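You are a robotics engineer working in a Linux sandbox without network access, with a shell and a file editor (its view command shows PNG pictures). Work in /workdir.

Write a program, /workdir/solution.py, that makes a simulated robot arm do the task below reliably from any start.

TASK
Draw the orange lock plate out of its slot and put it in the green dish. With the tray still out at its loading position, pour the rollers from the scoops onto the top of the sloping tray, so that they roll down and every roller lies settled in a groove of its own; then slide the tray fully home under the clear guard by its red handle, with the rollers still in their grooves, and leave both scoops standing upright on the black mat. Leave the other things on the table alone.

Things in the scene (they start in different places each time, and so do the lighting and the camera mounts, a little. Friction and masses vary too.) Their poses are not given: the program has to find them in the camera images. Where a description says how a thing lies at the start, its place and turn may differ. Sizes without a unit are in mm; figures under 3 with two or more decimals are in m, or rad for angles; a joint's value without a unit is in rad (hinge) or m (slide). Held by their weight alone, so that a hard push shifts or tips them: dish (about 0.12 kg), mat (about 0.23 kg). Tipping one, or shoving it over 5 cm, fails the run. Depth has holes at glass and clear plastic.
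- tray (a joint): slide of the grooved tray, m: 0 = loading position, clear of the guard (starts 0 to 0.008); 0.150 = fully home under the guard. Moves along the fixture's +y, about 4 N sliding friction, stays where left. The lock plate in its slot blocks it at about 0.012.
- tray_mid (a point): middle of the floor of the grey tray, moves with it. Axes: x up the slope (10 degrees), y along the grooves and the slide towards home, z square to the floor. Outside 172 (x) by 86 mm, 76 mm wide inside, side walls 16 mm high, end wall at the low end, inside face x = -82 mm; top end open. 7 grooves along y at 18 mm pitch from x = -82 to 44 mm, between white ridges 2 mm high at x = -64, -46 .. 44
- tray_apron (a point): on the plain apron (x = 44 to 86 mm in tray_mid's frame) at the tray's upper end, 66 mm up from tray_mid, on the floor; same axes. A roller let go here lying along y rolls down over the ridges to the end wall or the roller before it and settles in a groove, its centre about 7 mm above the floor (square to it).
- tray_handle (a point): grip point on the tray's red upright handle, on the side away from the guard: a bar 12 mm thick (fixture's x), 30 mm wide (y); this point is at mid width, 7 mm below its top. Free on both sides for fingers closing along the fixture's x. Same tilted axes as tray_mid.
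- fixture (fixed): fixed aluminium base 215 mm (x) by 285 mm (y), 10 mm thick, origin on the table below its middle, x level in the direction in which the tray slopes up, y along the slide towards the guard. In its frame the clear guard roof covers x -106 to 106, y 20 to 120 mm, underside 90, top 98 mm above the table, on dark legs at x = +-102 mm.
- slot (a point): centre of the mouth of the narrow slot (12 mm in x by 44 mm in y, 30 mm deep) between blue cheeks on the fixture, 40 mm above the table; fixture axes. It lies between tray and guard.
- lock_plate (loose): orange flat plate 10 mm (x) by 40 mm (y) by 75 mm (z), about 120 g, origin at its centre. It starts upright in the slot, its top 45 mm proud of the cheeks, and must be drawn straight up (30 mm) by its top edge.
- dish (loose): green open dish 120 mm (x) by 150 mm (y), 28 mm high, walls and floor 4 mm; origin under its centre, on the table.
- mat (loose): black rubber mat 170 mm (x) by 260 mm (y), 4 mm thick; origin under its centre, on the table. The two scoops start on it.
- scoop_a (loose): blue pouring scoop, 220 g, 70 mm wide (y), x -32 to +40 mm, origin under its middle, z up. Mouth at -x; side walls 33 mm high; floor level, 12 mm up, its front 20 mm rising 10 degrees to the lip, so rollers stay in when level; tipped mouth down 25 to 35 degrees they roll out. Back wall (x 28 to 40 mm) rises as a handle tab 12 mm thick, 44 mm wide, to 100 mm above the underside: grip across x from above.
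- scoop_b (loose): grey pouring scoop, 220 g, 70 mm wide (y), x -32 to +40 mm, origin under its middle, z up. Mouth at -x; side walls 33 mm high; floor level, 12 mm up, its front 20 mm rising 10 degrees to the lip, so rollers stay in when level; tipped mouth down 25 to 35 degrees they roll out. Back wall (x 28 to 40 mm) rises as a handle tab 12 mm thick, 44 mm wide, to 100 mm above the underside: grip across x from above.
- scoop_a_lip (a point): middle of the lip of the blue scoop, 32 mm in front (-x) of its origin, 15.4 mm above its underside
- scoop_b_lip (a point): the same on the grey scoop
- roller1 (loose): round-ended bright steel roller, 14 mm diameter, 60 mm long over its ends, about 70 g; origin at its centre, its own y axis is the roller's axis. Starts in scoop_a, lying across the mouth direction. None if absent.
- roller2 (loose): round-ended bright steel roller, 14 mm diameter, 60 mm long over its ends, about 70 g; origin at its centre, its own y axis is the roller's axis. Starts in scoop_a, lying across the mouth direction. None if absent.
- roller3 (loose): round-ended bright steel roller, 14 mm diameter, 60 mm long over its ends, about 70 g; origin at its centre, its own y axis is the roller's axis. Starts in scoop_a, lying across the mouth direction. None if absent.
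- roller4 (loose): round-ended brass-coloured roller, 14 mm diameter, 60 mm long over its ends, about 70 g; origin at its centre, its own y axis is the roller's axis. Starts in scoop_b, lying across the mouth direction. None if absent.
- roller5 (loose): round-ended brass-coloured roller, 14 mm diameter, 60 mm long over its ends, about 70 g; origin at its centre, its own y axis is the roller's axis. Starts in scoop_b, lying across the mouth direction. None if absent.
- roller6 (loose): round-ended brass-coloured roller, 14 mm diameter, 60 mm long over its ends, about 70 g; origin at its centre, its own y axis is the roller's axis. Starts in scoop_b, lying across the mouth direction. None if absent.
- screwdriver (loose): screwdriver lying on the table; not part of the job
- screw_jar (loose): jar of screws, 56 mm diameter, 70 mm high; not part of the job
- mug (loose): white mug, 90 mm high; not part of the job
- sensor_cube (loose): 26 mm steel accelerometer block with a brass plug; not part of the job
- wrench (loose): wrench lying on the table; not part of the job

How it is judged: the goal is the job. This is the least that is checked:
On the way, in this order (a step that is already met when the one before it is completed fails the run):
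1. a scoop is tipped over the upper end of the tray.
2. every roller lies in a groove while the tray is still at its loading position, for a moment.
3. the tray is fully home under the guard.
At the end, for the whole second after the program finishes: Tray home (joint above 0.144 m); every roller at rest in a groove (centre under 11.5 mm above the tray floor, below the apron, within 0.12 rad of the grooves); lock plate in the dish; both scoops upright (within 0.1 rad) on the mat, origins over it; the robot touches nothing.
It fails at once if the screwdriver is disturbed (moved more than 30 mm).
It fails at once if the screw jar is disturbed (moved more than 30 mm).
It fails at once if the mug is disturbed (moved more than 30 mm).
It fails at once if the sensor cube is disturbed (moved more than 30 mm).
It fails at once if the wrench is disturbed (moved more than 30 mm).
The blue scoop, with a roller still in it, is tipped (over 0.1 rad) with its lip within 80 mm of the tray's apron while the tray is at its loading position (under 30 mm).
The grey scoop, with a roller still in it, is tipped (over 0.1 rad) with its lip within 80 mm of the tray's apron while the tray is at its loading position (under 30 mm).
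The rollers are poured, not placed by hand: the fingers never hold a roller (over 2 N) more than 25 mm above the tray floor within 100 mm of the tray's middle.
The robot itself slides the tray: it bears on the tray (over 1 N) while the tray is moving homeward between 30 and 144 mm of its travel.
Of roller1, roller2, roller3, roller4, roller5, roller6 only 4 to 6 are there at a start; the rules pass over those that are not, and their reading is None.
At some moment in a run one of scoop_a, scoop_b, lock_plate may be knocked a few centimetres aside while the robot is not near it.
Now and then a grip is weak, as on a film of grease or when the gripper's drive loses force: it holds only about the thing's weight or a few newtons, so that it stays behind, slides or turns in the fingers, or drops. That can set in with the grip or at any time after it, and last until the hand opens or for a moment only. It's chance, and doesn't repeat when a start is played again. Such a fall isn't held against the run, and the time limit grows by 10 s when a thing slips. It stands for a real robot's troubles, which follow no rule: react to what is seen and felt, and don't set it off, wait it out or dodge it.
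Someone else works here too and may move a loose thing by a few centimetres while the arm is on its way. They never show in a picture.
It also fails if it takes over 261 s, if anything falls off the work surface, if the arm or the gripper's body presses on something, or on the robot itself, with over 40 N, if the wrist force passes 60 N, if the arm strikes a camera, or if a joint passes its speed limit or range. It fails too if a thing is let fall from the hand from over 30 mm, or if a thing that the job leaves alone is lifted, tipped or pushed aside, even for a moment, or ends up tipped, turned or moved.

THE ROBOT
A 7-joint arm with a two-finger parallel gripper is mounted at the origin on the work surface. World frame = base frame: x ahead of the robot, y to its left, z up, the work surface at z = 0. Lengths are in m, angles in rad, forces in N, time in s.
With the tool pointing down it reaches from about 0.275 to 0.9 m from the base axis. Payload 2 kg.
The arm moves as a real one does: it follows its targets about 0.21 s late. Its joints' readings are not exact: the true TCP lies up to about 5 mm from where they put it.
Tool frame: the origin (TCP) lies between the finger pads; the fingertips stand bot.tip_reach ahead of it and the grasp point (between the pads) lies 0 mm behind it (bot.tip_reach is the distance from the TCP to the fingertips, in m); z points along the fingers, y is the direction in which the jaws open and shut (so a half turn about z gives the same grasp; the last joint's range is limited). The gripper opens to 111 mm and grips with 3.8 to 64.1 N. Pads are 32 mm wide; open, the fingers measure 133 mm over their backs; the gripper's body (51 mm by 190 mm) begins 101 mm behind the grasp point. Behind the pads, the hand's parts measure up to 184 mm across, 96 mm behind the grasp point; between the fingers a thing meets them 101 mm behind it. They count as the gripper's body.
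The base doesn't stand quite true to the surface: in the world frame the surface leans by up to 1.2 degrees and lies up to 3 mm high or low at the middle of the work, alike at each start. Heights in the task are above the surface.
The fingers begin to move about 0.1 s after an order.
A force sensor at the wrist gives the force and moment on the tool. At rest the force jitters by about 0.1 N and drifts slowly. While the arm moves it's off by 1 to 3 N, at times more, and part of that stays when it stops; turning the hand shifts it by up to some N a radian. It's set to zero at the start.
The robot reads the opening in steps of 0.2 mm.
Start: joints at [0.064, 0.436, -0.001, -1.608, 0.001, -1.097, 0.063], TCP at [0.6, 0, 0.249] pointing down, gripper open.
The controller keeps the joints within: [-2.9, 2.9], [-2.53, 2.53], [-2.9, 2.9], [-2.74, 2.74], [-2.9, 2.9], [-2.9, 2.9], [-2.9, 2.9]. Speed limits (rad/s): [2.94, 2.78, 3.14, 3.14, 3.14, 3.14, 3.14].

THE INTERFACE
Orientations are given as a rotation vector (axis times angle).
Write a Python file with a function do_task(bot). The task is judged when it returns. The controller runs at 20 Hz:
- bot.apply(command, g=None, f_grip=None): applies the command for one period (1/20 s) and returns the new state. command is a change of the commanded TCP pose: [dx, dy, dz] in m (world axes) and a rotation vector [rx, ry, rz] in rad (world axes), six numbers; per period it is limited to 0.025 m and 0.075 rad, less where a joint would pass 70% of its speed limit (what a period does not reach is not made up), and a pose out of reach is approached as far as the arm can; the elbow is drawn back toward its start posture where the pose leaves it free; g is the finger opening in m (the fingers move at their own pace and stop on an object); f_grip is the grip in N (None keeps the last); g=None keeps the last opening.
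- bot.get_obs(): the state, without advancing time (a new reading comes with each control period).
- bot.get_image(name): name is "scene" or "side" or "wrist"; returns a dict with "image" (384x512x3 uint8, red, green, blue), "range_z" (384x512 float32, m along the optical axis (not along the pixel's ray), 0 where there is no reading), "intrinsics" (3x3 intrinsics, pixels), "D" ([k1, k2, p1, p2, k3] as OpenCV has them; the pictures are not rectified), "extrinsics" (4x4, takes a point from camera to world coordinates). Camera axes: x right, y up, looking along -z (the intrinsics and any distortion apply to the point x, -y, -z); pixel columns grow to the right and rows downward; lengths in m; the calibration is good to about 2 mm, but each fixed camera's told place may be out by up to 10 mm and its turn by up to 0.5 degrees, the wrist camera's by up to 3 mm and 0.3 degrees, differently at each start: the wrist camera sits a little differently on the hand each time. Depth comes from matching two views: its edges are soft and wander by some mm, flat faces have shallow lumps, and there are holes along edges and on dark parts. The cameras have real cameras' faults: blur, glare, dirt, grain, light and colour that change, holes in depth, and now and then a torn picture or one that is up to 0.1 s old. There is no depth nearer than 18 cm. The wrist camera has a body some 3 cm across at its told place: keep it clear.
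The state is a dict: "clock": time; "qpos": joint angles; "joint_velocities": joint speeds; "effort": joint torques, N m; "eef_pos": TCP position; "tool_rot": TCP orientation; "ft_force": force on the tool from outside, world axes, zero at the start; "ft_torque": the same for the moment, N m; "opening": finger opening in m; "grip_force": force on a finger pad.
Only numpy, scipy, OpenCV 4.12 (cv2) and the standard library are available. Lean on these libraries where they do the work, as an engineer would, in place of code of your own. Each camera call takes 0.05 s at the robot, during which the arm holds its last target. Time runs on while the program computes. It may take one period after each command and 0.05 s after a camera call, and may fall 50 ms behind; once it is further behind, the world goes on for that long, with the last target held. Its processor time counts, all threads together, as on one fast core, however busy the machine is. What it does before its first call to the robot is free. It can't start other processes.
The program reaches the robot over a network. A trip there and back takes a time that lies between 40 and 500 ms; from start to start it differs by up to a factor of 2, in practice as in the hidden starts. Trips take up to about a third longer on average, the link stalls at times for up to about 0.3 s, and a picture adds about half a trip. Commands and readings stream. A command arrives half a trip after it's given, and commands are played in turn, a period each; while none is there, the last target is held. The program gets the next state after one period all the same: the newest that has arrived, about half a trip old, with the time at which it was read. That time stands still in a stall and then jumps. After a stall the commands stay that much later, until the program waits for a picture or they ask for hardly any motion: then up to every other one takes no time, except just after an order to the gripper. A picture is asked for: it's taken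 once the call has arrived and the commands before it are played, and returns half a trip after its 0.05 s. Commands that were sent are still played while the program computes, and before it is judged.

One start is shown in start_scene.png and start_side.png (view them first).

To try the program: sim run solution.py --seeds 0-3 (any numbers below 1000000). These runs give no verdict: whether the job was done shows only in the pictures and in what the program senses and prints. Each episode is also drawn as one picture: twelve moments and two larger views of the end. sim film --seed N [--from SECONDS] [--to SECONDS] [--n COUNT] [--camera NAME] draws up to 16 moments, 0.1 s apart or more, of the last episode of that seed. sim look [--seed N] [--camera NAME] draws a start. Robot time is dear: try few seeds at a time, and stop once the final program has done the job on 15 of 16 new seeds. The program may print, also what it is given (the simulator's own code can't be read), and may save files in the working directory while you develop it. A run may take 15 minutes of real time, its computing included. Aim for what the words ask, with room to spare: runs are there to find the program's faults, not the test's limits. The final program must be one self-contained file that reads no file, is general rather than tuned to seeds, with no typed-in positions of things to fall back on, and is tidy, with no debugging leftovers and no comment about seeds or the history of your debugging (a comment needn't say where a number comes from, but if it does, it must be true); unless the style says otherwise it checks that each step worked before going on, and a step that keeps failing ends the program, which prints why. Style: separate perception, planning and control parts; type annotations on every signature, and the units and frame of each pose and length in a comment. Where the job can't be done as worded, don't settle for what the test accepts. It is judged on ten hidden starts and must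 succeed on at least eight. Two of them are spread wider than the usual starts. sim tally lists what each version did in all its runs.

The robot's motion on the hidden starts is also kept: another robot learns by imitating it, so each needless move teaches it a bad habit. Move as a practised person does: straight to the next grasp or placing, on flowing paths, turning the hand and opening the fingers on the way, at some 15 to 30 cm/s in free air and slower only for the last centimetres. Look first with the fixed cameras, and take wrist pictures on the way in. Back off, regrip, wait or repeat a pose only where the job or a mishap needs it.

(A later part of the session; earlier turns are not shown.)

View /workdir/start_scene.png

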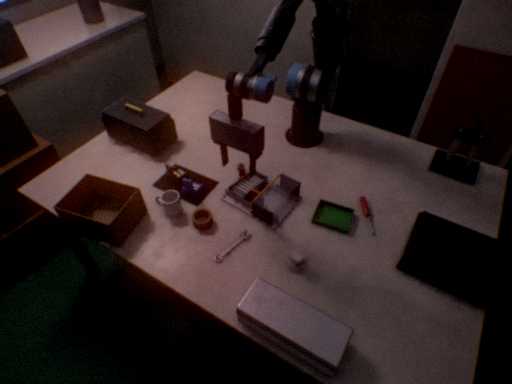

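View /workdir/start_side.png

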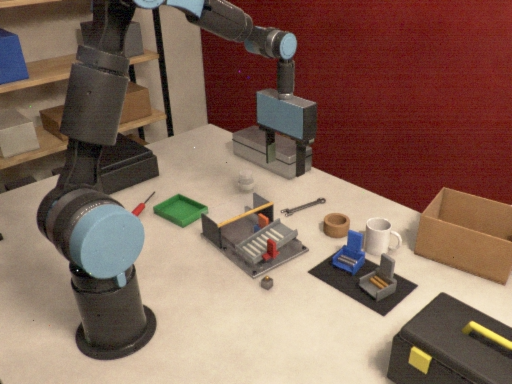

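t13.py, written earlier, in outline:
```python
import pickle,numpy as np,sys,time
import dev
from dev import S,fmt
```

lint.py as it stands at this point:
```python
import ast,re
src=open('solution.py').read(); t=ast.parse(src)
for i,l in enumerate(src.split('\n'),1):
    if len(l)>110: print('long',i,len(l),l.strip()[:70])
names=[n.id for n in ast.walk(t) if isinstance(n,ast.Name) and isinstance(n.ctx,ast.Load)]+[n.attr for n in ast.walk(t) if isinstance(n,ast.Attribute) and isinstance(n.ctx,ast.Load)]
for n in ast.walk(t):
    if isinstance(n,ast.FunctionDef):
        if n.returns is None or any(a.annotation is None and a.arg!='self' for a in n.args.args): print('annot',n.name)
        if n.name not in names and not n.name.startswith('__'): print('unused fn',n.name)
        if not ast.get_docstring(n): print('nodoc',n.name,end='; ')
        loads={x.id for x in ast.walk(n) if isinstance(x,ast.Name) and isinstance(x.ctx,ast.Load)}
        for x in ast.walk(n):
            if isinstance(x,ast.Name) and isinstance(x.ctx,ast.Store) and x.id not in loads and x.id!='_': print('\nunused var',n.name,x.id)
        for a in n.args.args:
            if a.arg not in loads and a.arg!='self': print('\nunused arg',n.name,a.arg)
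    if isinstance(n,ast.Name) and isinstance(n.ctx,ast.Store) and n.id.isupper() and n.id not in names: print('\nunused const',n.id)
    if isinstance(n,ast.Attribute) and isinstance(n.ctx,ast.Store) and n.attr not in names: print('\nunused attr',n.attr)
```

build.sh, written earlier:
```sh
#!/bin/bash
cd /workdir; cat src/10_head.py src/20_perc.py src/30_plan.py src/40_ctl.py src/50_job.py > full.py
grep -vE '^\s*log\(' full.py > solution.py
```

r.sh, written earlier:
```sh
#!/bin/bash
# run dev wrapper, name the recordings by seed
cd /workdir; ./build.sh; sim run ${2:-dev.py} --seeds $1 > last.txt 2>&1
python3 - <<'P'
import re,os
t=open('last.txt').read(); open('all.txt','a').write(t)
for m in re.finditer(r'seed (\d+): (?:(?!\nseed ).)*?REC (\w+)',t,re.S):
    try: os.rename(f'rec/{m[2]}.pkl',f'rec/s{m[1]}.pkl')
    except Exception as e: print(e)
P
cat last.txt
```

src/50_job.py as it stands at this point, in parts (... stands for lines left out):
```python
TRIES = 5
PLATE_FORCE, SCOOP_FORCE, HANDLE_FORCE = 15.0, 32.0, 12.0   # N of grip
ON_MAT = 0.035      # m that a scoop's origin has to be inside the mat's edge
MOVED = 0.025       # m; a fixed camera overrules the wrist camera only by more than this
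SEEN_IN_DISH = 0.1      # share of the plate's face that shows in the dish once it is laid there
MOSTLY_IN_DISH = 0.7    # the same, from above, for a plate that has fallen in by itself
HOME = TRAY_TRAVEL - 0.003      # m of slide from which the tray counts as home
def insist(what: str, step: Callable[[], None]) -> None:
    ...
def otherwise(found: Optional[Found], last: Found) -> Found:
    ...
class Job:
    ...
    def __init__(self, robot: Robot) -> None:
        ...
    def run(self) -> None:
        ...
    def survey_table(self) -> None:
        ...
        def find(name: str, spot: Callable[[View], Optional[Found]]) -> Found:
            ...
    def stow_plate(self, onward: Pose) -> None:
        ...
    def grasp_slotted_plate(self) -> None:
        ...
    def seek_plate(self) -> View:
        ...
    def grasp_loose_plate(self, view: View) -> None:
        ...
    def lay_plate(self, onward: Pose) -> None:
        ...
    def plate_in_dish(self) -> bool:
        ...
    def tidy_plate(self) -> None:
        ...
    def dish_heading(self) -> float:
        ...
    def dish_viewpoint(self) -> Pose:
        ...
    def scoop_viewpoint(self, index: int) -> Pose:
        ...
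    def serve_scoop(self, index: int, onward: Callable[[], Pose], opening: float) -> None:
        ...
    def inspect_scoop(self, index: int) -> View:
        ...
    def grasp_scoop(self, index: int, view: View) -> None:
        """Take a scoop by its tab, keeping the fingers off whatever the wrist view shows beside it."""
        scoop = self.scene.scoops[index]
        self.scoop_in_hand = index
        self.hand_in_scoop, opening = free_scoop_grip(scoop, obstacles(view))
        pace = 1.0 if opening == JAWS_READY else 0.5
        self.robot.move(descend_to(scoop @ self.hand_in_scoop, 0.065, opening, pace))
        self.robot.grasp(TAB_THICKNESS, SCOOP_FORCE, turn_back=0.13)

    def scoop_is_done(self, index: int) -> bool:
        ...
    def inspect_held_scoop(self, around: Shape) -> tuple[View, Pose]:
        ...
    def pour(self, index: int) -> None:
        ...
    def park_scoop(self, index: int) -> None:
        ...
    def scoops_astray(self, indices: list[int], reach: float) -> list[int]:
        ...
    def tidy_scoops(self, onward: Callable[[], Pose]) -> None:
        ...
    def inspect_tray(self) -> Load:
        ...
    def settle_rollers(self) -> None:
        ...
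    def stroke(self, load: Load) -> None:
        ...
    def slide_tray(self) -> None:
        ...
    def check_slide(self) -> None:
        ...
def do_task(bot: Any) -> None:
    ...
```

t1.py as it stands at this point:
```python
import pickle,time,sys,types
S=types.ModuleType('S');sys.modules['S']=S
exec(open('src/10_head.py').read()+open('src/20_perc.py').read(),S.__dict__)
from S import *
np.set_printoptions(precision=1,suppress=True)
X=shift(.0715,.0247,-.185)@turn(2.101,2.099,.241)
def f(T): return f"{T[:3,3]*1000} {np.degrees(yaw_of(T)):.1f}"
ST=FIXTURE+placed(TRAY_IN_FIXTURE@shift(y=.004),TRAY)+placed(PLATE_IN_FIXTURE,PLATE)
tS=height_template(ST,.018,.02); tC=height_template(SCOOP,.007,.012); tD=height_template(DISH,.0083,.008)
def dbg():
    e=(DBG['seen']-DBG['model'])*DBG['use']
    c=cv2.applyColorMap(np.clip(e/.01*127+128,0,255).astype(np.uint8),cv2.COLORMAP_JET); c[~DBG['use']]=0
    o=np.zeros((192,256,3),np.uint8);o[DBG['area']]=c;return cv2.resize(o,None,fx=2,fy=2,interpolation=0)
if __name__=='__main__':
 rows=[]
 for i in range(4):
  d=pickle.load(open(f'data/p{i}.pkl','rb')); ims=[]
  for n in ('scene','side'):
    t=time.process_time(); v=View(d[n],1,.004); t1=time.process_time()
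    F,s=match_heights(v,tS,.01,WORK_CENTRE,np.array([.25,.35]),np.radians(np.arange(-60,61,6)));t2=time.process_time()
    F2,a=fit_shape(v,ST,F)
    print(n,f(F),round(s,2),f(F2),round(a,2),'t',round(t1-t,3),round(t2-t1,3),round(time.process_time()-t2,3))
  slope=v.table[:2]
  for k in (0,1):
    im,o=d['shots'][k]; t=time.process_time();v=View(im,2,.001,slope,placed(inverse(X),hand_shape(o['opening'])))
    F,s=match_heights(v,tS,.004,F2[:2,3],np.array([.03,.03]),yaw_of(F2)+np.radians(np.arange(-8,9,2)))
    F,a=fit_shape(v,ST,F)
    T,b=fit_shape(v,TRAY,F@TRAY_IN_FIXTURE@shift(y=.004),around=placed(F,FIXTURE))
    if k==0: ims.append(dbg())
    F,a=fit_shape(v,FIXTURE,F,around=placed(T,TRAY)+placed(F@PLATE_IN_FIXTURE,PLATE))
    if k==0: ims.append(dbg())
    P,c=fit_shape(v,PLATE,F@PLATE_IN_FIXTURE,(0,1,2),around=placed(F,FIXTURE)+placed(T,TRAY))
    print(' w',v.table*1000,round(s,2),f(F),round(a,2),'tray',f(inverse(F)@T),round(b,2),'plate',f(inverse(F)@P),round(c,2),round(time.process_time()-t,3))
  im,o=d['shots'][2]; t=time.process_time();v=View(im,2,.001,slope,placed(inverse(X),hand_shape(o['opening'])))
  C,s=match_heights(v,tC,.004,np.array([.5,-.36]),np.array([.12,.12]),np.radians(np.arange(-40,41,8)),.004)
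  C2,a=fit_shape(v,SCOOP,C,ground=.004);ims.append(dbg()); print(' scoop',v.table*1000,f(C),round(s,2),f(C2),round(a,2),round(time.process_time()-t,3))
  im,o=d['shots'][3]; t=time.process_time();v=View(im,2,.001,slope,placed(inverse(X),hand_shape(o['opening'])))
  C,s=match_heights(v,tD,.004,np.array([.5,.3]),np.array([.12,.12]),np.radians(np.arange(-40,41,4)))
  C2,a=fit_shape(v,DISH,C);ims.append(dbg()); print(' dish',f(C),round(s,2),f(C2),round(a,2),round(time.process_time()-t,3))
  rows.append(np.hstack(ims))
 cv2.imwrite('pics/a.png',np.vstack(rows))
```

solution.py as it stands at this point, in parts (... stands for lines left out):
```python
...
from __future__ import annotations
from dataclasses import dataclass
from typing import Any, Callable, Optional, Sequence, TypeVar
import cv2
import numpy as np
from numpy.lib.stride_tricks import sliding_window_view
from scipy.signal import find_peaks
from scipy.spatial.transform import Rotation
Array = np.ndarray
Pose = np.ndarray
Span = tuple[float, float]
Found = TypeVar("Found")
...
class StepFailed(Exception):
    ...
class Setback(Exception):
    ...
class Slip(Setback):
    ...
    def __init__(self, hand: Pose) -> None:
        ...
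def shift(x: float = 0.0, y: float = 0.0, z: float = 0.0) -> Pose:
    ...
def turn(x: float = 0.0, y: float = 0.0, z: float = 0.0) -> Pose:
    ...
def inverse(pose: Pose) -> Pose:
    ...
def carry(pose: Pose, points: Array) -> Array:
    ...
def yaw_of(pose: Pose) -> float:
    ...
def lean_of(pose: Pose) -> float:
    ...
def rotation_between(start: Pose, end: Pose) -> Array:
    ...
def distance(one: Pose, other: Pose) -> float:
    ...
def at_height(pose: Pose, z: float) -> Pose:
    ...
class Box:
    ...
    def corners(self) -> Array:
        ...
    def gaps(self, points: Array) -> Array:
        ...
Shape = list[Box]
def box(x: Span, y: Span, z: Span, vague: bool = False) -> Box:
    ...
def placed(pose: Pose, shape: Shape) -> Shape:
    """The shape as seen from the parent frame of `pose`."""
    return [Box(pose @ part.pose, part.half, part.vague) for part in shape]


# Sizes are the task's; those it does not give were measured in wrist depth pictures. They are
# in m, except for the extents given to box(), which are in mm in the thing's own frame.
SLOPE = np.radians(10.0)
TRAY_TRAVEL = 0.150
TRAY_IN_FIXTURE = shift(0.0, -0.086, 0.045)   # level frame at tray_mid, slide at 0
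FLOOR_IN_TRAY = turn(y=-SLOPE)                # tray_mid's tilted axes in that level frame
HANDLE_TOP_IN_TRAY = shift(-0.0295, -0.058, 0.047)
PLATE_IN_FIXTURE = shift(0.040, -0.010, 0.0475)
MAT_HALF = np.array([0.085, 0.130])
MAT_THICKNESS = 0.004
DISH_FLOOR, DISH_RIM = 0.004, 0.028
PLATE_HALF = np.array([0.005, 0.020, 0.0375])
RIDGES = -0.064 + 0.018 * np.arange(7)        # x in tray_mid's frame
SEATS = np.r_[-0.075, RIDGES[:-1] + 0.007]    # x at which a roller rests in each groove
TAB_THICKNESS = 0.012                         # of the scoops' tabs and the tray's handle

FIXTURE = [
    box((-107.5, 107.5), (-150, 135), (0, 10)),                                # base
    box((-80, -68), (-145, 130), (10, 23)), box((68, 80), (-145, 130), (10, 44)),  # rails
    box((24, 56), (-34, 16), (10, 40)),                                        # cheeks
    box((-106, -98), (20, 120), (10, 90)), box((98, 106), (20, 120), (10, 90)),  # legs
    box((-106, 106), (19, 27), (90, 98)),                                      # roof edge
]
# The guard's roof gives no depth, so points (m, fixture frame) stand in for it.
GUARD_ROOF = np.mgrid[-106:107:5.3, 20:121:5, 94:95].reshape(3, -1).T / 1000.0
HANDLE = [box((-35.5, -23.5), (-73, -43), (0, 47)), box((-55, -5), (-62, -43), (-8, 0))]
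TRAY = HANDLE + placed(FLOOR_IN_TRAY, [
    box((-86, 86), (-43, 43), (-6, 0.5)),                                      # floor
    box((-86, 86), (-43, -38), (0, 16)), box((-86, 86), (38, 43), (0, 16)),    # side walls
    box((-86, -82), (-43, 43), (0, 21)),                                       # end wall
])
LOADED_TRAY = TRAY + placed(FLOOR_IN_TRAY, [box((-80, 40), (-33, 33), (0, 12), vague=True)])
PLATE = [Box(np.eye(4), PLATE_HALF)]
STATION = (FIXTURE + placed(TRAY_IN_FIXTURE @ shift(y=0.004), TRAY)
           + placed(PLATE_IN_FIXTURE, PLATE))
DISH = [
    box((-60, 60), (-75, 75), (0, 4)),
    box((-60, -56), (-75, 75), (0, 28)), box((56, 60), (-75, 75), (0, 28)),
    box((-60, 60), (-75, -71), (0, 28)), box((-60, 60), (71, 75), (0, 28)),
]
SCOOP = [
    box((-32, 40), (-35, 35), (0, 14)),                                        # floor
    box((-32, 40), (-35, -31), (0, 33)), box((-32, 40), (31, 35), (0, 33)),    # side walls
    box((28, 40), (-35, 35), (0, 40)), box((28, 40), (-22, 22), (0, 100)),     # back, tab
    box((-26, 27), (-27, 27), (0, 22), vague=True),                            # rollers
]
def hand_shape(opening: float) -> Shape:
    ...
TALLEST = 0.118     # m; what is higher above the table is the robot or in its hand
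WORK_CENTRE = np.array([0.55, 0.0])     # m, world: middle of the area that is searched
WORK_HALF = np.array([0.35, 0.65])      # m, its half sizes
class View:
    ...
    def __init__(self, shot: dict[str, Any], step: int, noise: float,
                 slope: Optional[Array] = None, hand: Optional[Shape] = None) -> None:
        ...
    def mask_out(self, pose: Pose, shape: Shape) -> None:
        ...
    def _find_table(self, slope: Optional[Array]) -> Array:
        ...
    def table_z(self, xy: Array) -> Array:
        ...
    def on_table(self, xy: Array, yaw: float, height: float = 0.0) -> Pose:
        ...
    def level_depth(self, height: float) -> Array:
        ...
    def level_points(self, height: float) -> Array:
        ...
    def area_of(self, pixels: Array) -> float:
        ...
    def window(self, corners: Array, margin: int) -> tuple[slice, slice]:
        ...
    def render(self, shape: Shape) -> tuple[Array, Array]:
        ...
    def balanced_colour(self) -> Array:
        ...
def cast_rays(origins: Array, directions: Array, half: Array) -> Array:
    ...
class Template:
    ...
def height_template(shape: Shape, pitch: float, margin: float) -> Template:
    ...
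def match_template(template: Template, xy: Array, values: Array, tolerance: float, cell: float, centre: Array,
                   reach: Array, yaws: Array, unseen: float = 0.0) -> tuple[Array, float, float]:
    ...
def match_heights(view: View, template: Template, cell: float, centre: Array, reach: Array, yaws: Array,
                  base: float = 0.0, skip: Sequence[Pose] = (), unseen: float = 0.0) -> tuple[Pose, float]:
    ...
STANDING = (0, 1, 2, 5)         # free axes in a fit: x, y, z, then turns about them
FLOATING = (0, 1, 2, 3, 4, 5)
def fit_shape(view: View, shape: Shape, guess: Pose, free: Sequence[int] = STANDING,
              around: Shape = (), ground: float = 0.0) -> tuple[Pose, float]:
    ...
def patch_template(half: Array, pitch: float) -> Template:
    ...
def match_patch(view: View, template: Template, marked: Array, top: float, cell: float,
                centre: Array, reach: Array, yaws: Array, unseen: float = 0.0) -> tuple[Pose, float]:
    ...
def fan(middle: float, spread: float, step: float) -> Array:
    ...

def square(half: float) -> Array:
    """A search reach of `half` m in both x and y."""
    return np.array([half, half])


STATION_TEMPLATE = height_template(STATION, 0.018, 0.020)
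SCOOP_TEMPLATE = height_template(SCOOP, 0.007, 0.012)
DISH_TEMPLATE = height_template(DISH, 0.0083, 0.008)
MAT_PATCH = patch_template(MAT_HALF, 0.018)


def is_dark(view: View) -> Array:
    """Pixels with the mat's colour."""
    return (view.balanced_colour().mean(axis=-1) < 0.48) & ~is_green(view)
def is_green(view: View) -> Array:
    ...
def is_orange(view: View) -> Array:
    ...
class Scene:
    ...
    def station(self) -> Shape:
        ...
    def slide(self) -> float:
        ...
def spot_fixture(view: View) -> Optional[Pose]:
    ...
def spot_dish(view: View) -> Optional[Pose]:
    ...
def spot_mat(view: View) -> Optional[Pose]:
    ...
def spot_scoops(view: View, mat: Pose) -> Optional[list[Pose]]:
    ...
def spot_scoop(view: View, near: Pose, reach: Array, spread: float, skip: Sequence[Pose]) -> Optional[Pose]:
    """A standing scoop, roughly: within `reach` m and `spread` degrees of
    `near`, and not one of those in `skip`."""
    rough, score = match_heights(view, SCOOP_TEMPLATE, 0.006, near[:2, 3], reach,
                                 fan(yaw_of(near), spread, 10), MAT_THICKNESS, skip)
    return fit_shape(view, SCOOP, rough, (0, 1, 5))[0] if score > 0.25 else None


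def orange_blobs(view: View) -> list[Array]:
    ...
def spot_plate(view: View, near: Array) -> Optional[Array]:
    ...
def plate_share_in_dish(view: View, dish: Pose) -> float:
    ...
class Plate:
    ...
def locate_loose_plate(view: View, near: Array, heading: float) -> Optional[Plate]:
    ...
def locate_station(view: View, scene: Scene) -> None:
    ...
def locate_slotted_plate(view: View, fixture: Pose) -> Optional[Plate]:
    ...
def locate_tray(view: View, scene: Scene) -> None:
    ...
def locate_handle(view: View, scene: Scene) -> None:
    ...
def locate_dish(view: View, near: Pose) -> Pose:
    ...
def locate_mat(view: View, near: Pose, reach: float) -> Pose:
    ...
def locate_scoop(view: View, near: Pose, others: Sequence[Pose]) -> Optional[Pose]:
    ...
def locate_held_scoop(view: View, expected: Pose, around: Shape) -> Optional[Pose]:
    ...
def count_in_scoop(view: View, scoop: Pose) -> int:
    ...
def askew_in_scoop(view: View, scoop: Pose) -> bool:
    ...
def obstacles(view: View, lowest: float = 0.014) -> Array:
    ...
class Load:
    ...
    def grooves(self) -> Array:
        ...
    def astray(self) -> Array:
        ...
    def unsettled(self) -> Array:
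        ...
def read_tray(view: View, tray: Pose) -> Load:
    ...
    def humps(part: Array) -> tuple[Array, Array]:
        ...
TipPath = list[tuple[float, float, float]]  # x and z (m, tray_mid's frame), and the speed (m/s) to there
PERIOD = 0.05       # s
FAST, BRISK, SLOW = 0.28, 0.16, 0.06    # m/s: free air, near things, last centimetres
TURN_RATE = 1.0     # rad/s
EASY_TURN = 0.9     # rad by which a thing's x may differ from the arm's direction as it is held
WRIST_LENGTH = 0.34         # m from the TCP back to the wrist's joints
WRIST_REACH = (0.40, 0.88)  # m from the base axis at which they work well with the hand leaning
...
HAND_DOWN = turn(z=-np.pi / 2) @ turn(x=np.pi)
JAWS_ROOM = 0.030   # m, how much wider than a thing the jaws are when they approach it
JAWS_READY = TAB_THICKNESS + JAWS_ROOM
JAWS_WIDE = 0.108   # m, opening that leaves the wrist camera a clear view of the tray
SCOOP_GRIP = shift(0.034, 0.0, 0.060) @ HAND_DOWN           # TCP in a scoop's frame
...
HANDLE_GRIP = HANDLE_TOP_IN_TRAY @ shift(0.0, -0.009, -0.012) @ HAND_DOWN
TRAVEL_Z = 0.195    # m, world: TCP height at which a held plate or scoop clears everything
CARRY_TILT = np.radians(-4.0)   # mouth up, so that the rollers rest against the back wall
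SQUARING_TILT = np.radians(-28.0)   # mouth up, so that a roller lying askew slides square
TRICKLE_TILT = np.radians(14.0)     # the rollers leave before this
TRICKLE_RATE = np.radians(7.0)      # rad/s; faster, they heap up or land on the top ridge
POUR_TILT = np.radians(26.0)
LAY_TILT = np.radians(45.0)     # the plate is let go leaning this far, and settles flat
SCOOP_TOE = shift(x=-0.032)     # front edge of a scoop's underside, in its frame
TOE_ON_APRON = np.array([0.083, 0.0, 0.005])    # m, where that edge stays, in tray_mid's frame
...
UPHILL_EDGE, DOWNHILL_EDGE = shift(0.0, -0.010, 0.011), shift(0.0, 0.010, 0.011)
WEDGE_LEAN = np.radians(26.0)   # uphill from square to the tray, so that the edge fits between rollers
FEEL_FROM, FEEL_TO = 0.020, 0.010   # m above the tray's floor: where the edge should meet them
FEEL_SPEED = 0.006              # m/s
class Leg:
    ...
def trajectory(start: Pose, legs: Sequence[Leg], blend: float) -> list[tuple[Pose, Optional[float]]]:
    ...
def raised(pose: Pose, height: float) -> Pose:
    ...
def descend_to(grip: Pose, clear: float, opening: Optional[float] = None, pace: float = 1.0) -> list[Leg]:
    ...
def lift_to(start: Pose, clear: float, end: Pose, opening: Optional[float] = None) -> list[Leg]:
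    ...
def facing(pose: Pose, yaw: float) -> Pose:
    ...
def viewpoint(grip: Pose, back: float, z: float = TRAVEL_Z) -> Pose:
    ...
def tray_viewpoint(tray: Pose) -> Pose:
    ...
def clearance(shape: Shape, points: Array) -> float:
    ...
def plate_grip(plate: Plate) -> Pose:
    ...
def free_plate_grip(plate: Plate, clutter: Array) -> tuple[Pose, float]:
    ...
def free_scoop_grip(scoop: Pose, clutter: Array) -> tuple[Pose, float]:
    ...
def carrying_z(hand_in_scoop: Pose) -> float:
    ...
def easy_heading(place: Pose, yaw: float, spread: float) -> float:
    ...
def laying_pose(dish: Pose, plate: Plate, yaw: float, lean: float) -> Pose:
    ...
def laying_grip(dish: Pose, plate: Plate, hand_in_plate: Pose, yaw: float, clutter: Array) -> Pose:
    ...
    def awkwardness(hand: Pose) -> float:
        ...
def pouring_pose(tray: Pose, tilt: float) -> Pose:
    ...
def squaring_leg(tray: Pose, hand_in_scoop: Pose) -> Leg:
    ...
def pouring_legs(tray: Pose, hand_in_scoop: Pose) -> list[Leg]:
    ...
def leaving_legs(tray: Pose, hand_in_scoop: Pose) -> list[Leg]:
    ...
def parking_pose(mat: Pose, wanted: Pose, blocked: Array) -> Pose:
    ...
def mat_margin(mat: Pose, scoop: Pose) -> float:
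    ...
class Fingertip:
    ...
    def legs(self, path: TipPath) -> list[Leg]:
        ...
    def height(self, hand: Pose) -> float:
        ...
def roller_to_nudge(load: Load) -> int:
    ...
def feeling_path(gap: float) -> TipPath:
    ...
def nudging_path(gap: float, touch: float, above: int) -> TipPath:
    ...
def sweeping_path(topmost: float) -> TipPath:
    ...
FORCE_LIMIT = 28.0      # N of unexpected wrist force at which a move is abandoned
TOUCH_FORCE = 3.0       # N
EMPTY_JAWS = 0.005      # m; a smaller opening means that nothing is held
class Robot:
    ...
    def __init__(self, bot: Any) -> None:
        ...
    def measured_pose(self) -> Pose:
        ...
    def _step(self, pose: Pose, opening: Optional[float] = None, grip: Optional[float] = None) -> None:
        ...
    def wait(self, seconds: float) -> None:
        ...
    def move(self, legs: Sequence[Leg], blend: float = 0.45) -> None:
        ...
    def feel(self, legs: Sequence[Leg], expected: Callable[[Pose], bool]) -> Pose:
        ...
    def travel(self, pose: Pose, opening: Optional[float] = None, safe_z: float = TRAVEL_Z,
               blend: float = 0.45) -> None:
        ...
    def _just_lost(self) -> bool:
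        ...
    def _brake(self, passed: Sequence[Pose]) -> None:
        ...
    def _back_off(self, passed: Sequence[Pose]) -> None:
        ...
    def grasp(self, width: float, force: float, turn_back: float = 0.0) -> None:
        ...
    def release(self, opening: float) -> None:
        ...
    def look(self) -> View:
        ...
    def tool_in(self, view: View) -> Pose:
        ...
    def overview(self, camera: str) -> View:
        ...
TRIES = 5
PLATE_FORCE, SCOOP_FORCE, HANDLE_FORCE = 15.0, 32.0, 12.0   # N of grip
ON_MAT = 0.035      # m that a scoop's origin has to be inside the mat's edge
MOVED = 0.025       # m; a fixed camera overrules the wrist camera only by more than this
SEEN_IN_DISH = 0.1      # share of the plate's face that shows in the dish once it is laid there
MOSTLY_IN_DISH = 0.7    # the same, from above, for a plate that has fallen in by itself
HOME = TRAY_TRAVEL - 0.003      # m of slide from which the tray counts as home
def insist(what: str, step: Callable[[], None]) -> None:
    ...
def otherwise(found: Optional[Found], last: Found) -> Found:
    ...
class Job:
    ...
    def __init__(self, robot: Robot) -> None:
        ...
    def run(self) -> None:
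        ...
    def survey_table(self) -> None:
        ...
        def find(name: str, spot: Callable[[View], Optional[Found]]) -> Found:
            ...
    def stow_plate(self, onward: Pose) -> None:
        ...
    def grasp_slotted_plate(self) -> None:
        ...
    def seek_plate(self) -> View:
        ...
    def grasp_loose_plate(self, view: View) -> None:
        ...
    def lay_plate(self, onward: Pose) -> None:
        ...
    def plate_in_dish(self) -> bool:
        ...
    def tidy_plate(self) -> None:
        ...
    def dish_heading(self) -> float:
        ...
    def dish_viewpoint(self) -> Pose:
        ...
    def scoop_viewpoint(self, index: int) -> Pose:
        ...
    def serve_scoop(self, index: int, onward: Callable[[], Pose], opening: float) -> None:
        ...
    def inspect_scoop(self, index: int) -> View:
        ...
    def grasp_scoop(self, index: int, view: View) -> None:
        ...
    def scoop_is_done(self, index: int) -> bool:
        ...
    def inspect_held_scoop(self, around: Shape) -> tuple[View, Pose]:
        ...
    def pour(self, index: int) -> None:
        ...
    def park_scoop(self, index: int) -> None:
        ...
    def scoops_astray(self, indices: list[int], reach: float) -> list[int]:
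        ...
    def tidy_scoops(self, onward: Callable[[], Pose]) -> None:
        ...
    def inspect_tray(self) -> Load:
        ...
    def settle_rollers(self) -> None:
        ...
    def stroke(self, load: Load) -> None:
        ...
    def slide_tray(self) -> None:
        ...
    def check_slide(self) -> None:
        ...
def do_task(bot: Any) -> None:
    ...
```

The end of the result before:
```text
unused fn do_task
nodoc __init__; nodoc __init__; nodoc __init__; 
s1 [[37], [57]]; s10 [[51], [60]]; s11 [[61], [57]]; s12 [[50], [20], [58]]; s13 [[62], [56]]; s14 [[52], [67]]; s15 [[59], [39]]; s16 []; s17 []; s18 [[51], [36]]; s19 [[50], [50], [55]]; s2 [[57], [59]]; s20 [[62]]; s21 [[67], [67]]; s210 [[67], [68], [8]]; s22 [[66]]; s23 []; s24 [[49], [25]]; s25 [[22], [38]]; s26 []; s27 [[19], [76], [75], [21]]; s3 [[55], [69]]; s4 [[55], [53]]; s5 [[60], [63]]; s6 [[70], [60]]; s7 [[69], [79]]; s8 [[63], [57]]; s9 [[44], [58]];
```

```bash
cd /workdir && python3 - <<'P'
t=open('src/50_job.py').read()
a='''        self.scoop_in_hand = index
        self.hand_in_scoop, opening = free_scoop_grip(scoop, obstacles(view))
'''
b='''        grip, opening = free_scoop_grip(scoop, obstacles(view))
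        self.scoop_in_hand, self.hand_in_scoop = index, grip @ shift(y=-self.robot.jaw_offset)
'''
assert a in t; open('src/50_job.py','w').write(t.replace(a,b))
P
./r.sh 315 >/dev/null; grep -vE "^    (look|tray|grasp|grip|survey|in scoop|askew)" last.txt | tail -42;  ./r.sh 312 >/dev/null; grep -vE "^    (look|tray|grasp|grip|survey|in scoop|askew|held)" last.txt
```

```text
     spot scoop 0.4797 <13.0 3.3 15.0 | 0.1 -0.7 0.0>
    on mat 0.06284
    scoop 0.6245 0.9719 <610.5 -305.0 0.4 | 0.4 0.3 15.7> <-11.6 1.1 -14.8 | 0.0 0.7 3.6> <-0.4 -0.3 0.0 | -0.5 0.3 -0.1>
    mat 0.8227 <-17.6 -4.0 -0.1 | 0.0 -0.0 -12.0>
     room 0.02411
    held 0.9941 <-0.5 -0.0 -0.8 | 0.0 0.4 -0.2>
    held 0.9882 <-0.3 -0.1 -0.1 | -0.3 1.3 0.4>
    park <7.5 -56.0 4.0 | -0.0 -0.0 6.7>
    mat 0.6731 <9.8 -1.4 14.8 | 0.1 -0.7 -9.0>
     spot scoop 0.4184 <7.3 4.3 14.8 | 0.1 -0.8 -10.0>
    on mat 0.06437
    load [-74.5 -60.  -48.  -33.  -19. ] [13.96 15.33 15.85 14.97 14.25] [ 1.14 -1.14 -1.14  0.   -2.28] [2 3]
    touch 16.48 13.82 [-1.81  0.23  5.69]
    load [-74.5 -57.  -38.5 -21.   -2.5] [13.94 13.72 13.76 14.17 13.95] [ 0.    0.   -3.42 -1.14 -1.14] []
    mat 0.9097 <4.9 -0.7 14.3 | 0.1 -0.7 -6.0>
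     spot scoop 0.2873 <81.0 -49.1 15.5 | 0.5 -0.7 -60.0>
    on mat 0.02002
     spot scoop 0.3953 <5.7 -1.5 14.4 | -0.0 -0.7 0.0>
    on mat 0.06248
    mat 0.8009 <9.0 -6.4 14.8 | 0.2 -0.7 -9.0>
     spot scoop 0.2547 <0.7 38.4 0.3 | -0.0 0.1 0.0>
    on mat 0.02702
    scoop 0.4306 0.9895 <669.0 -233.0 0.5 | 0.2 0.5 -31.4> <-2.6 35.6 -15.8 | -0.6 0.4 -0.7> <-4.2 -1.4 -0.4 | -3.4 3.7 0.5>
    mat 0.9196 <-4.2 5.7 0.2 | -0.1 0.0 -6.0>
     room -0.0004571
     room -0.004074
     room 0.004485
    held 0.9896 <-0.4 0.3 0.0 | 0.3 0.7 0.1>
    park <25.0 70.0 4.0 | -0.0 -0.0 -34.0>
    mat 0.8632 <4.6 -5.2 14.3 | 0.2 -0.7 0.0>
     spot scoop 0.5351 <10.2 6.2 15.0 | 0.6 -0.5 0.0>
    on mat 0.05055
    handle 147 <-0.7 -0.4 0.0 | 0.0 0.0 0.0> 0.1497
    mat 0.6605 <33.8 -21.7 14.5 | 0.4 -0.7 -12.0>
     spot scoop 0.5 <10.2 6.2 15.0 | 0.7 -0.4 0.0>
    on mat 0.04757
     spot scoop 0.499 <5.7 -1.5 14.4 | 0.1 -0.7 -10.0>
    on mat 0.0546
    in dish 1773
    Done: plate in the dish, each roller in its own groove, tray home, scoops on the mat.
seed 315 drawn, picture: /workdir/pics/film_90_315.png
1 run
seed 312: ran (72.34 s, 2.61 s of it while the program computed)
  peaks (forces smoothed over 0.04 s; joint_speed as a share of its limit): {'wrist_N': 14.19, 'joint_speed': 0.63}; upsets: ['dish was moved 31 mm at 7.9 s', 'scoop_a knocked at 28.1 s']
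  printed:
    REC 13337_51ac
    mat 0.9589 <-0.0 -0.0 0.0 | 0.0 -0.0 -3.0>
     spot scoop 0.5987 <3.1 -59.9 4.0 | -0.0 0.0 -0.0>
     spot scoop 0.4704 <-3.4 65.9 4.0 | -0.0 0.0 -0.0>
    station 0.5738 0.9995 -0.004896 <573.4 77.1 -1.5 | 0.0 0.5 -11.0> <-0.3 -82.4 45.0 | 0.0 -0.0 -0.3>
    slotted 139
    dish 0.7623 0.9965 <516.7 436.5 0.1 | -0.0 0.5 -1.0> <6.6 3.5 0.0 | -0.0 -0.0 -1.0>
    lay <510.5 435.2 53.1 | 4.6 -44.3 10.9>
    in dish 1650
    scoop 0.6204 0.9745 <583.9 -212.9 1.1 | 0.1 0.5 -0.2> <-11.7 10.6 -11.6 | 0.0 0.7 -7.0> <0.1 -0.3 -0.1 | -0.6 -0.0 -0.2>
    mat 0.9229 <-10.5 9.4 -12.0 | -0.0 0.6 3.0>
     room 0.06933
    park <0.0 63.0 4.0 | 0.0 0.0 -0.2>
    mat 0.94 <9.9 -10.0 12.3 | 0.1 -0.7 -3.0>
     spot scoop 0.1137 <-18.2 24.0 12.1 | -0.1 -0.7 20.0>
    mat 0.9361 <9.9 -10.0 12.5 | 0.0 -0.7 -3.0>
     spot scoop 0.2186 <-12.2 24.0 12.3 | -0.1 -0.7 20.0>
    empty the first scoop: it is not seen standing on the mat
    scoop 0.4076 0.9935 <556.7 -176.7 0.7 | 0.2 0.5 14.1> <-28.4 35.2 -0.4 | 0.1 0.0 14.3> <-0.1 -0.2 -0.1 | -0.4 0.2 -0.1>
    mat 0.9311 <0.0 -0.0 -0.2 | 0.1 0.0 -3.0>
     room 0.04115
    park <-25.0 70.0 4.0 | -0.0 -0.0 17.1>
    mat 0.9611 <10.4 -9.4 12.4 | 0.0 -0.7 0.0>
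     spot scoop 0.2162 <14.4 -16.0 12.2 | -0.2 -0.6 10.0>
    mat 0.9514 <10.4 -9.4 12.5 | -0.0 -0.7 0.0>
     spot scoop 0.1588 <17.3 -29.1 12.3 | -0.3 -0.6 20.0>
    empty the first scoop: it is not seen standing on the mat
    scoop 0.5734 0.974 <564.5 -204.3 0.6 | 0.2 0.5 14.1> <0.7 -0.7 -0.2 | -0.0 -0.0 -0.0> <0.2 0.0 0.1 | 0.1 -0.2 -0.0>
    mat 0.9207 <-0.0 0.0 0.0 | -0.0 -0.1 0.0>
    scoop 0.6754 0.9498 <579.4 -337.3 -0.2 | 0.2 0.6 -3.5> <-15.8 7.2 -12.7 | 0.0 0.7 -1.0> <-0.3 -0.2 -0.1 | -0.5 0.3 0.1>
    mat 0.9333 <0.3 -5.0 -0.5 | 0.0 0.1 0.0>
     room 0.07012
    park <-2.5 -56.0 4.0 | -0.0 -0.0 -0.5>
    mat 0.9677 <10.1 -4.4 13.0 | -0.0 -0.7 0.0>
     spot scoop 0.4526 <12.6 -11.2 13.0 | 0.0 -0.7 0.0>
    on mat 0.07266
    load [-74.  -60.5 -47.  -33.  -19. ] [13.94 15.77 15.93 14.83 13.98] [-1.14  0.   -1.14  2.28  0.  ] [2 3]
    touch 17.59 14.73 [ 4.23 -0.42  4.86]
    load [-74.  -56.  -39.  -20.5  -3. ] [14.03 13.91 14.15 14.03 13.99] [ 0.   -3.42  0.    0.    0.  ] []
    mat 0.9734 <10.1 -4.4 13.2 | -0.0 -0.8 0.0>
     spot scoop 0.2105 <8.6 -14.5 12.6 | -0.2 -0.7 10.0>
     spot scoop 0.4265 <18.2 -4.9 13.3 | -0.0 -0.8 0.0>
    on mat 0.07219
    mat 0.958 <10.1 -4.4 12.9 | -0.0 -0.7 0.0>
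     spot scoop 0.2785 <8.6 -14.5 12.4 | -0.1 -0.6 0.0>
    on mat 0.05886
    handle 164 <-0.4 0.5 0.0 | 0.0 0.0 -0.0> 0.1491
    mat 0.9559 <10.1 -4.4 13.1 | -0.0 -0.8 0.0>
     spot scoop 0.2379 <8.6 -14.5 12.5 | -0.2 -0.7 10.0>
     spot scoop 0.554 <12.2 -5.2 13.1 | -0.0 -0.8 0.0>
    on mat 0.07087
    mat 0.9719 <10.1 -4.4 13.1 | 0.0 -0.7 0.0>
     spot scoop 0.1681 <13.0 -21.8 12.7 | -0.2 -0.7 10.0>
    scoop 0.545 0.9703 <564.5 -204.3 0.8 | 0.2 0.5 14.4> <-0.0 -0.0 0.1 | -0.0 -0.0 0.3> <-0.4 -0.5 0.0 | -0.7 0.2 -0.2>
    mat 0.9097 <-0.3 5.0 0.5 | -0.1 -0.1 3.0>
    in dish 1664
    Done: plate in the dish, each roller in its own groove, tray home, scoops on the mat.
seed 312 drawn, picture: /workdir/pics/film_91_312.png
1 run
```

```bash
cd /workdir && python3 - <<'P'
from t13 import *
import cv2
d=pickle.load(open('rec/s312.pkl','rb')); ims=[x[1] for x in d['shots'] if x[0]=='side']
T=[]
for im in (ims[0],ims[4],ims[-2]):
    v=S.View(im,1,.004); h=cv2.applyColorMap(np.clip(v.height*2200+20,0,255).astype(np.uint8),cv2.COLORMAP_TURBO); h[~v.valid]=0
    c=lambda a:cv2.resize(a[170:310,240:400],None,fx=3.5,fy=3.5,interpolation=0)
    T.append(np.vstack([c(im['image'][...,::-1]),c(h)]))
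cv2.imwrite('pics/a.png',np.hstack(T))
P
```

View /workdir/pics/a.png

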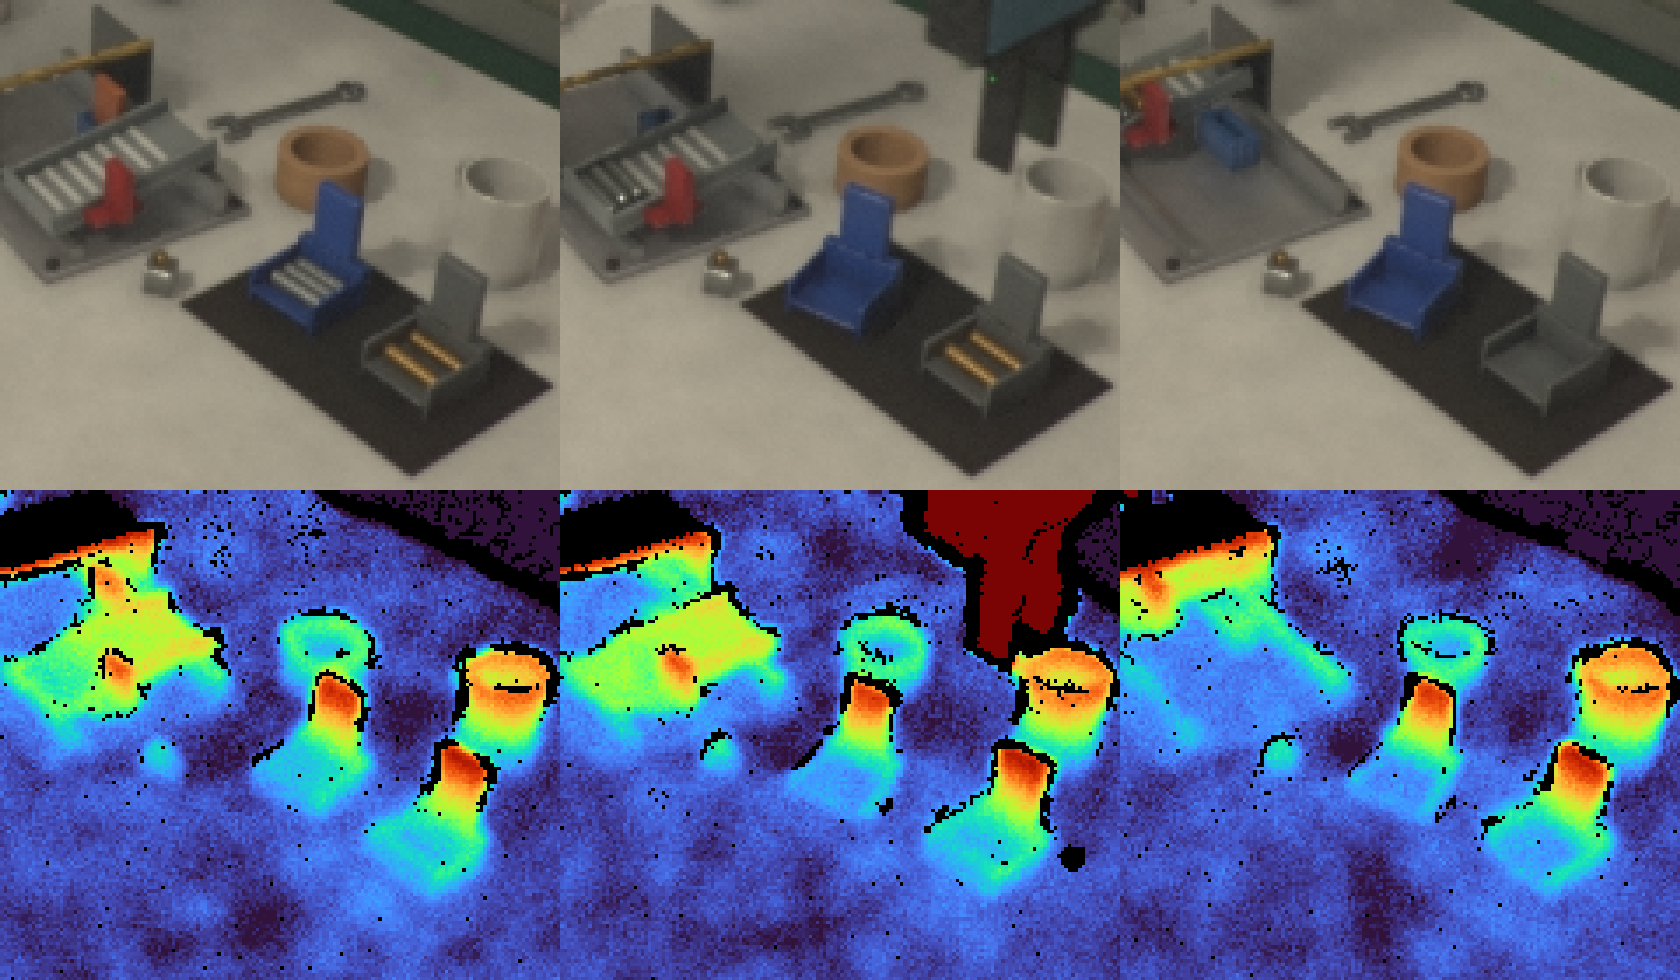

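```bash
cd /workdir && cat > t23.py <<'P'
import os; os.environ['OPENBLAS_NUM_THREADS']='1'
from t13 import *
import glob
b=S.box
TT={'now':S.SCOOP_TEMPLATE,
 'bare':S.height_template([b((-32,40),(-35,35),(0,20)),S.SCOOP[3],S.SCOOP[4]],.007,.012),
 'bare2':S.height_template([b((-32,40),(-35,35),(0,20)),S.SCOOP[4]],.007,.012),
 'bare3':S.height_template([b((-32,40),(-35,35),(0,18)),b((28,40),(-35,35),(0,30)),S.SCOOP[4]],.006,.012)}
R={k:[] for k in TT}
for f in sorted(glob.glob('rec/s*.pkl')):
    d=pickle.load(open(f,'rb'))
    sc=[(k,a[3]) for k,_,a in d['log'] if a[0]=='scoop' and a[2]>.8]
    if not sc: continue
    idx=[i for i,x in enumerate(d['shots']) if x[0]=='side']
    for i in (idx[0],idx[-1]):
        v=S.View(d['shots'][i][1],1,.004); m=S.spot_mat(v)
        if m is None: continue
        ref=None
        for k,T in TT.items():
            sk=[];row=[]
            for j in range(3):
                p,s=S.match_heights(v,T,.006,m[:2,3],np.array([.09,.13]) if j<2 else np.array([.17,.2]),S.fan(S.yaw_of(m),40 if j<2 else 60,10),.004,sk); sk.append(p); row.append(s)
            R[k].append(row+[f+str(i)])
for k,r in R.items():
    a=np.array([x[:3] for x in r]); o=np.argsort(a[:,1])[:5]
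    print(k,'second: min',[(r[i][3][4:],round(a[i,1],2)) for i in o],'mean %.2f'%a[:,1].mean(),'false max',np.sort(a[:,2])[-5:].round(2),'mean %.2f'%a[:,2].mean())
P
python3 t23.py
```

```text
now second: min [('s20.pkl18', np.float64(0.08)), ('s22.pkl15', np.float64(0.09)), ('s25.pkl16', np.float64(0.24)), ('s312.pkl27', np.float64(0.27)), ('s315.pkl22', np.float64(0.36))] mean 0.45 false max [0.29 0.29 0.3  0.3  0.33] mean 0.16
bare second: min [('s20.pkl18', np.float64(0.12)), ('s22.pkl15', np.float64(0.14)), ('s25.pkl16', np.float64(0.36)), ('s312.pkl27', np.float64(0.42)), ('s3.pkl1', np.float64(0.42))] mean 0.49 false max [0.23 0.25 0.28 0.29 0.36] mean 0.17
bare2 second: min [('s20.pkl18', np.float64(0.14)), ('s22.pkl15', np.float64(0.17)), ('s312.pkl27', np.float64(0.39)), ('s25.pkl16', np.float64(0.39)), ('s3.pkl1', np.float64(0.4))] mean 0.48 false max [0.29 0.29 0.3  0.32 0.41] mean 0.19
bare3 second: min [('s22.pkl15', np.float64(0.12)), ('s20.pkl18', np.float64(0.13)), ('s3.pkl1', np.float64(0.37)), ('s4.pkl1', np.float64(0.41)), ('s10.pkl1', np.float64(0.41))] mean 0.49 false max [0.26 0.29 0.32 0.35 0.44] mean 0.19
```

```bash
cd /workdir && python3 - <<'P'
t=open('src/20_perc.py').read()
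a="SCOOP_TEMPLATE = height_template(SCOOP, 0.007, 0.012)\n"
assert a in t
t=t.replace(a,a+"# From afar a scoop's thin side walls blur into its floor.\nFAR_SCOOP_TEMPLATE = height_template([box((-32, 40), (-35, 35), (0, 20))] + SCOOP_BACK, 0.007, 0.012)\n")
a="match_heights(view, SCOOP_TEMPLATE, 0.006"
assert t.count(a)==1; t=t.replace(a,"match_heights(view, FAR_SCOOP_TEMPLATE, 0.006")
open('src/20_perc.py','w').write(t)
t=open('src/10_head.py').read()
a="    box((28, 40), (-35, 35), (0, 40)), box((28, 40), (-22, 22), (0, 100)),     # back, tab\n"
assert a in t
t=t.replace(a,'').replace("SCOOP = [\n","SCOOP_BACK = [box((28, 40), (-35, 35), (0, 40)), box((28, 40), (-22, 22), (0, 100))]   # wall, tab\nSCOOP = SCOOP_BACK + [\n")
open('src/10_head.py','w').write(t)
P
./build.sh; python3 lint.py; echo; grep -nE "log\(|seed|TODO|debug" solution.py; md5sum solution.py; : > final.txt; for r in 400-403 404-407; do sim run solution.py --seeds $r 2>&1 | tee -a final.txt | sed 's/(forces smoothed.*limit)//' | grep -vE "printed|drawn"; done
```

```text
unused fn do_task
nodoc __init__; nodoc __init__; nodoc __init__; 
ab2333aa21e8b6b2bc453faa2b1b1947  solution.py
seed 400: ran (55.68 s, 1.7 s of it while the program computed)
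  peaks : {'wrist_N': 23.67, 'joint_speed': 0.47}; upsets: ['scoop_b knocked at 46.7 s']
    Done: plate in the dish, each roller in its own groove, tray home, scoops on the mat.
seed 401: ran (42.48 s, 1.59 s of it while the program computed)
  peaks : {'wrist_N': 34.84, 'joint_speed': 0.69}; upsets: ['dish was moved 19 mm at 6.9 s']
    empty the first scoop: the hand met something on its way
    empty the first scoop: the hand met something on its way
    empty the first scoop: the hand met something on its way
    empty the first scoop: the hand met something on its way
    empty the first scoop: the hand met something on its way
    Stopped: could not empty the first scoop in 5 tries: the hand met something on its way
seed 402: ran (57.2 s, 1.11 s of it while the program computed)
  peaks : {'wrist_N': 22.1, 'joint_speed': 0.47}; upsets: ['dish was moved 20 mm at 6.8 s']
    Done: plate in the dish, each roller in its own groove, tray home, scoops on the mat.
seed 403: ran (60.59 s, 1.18 s of it while the program computed)
  peaks : {'wrist_N': 20.23, 'joint_speed': 0.48}; upsets: ['scoop_a knocked at 6.5 s', 'dish was moved 28 mm at 7.2 s']
    Done: plate in the dish, each roller in its own groove, tray home, scoops on the mat.
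4 run
seed 404: ran (60.03 s, 1.57 s of it while the program computed)
  peaks : {'wrist_N': 19.42, 'joint_speed': 0.47}; upsets: ['dish was moved 27 mm at 7.3 s', 'scoop_b knocked at 49.9 s']
    Done: plate in the dish, each roller in its own groove, tray home, scoops on the mat.
seed 405: ran (66.82 s, 1.64 s of it while the program computed)
  peaks : {'wrist_N': 17.66, 'joint_speed': 0.46}; upsets: ['lock_plate knocked at 47.8 s']
    empty the first scoop: the grip went weak, so it was set down again
    Done: plate in the dish, each roller in its own groove, tray home, scoops on the mat.
seed 406: ran (64.52 s, 2.1 s of it while the program computed)
  peaks : {'wrist_N': 17.53, 'joint_speed': 0.47}; upsets: ['lock_plate knocked at 19.3 s']
    put the lock plate in the dish: the grip went weak, so it was set down again
    Done: plate in the dish, each roller in its own groove, tray home, scoops on the mat.
seed 407: ran (59.85 s, 1.7 s of it while the program computed)
  peaks : {'wrist_N': 14.99, 'joint_speed': 0.48}; upsets: ['scoop_b knocked at 37.1 s']
    Done: plate in the dish, each roller in its own groove, tray home, scoops on the mat.
4 run
```

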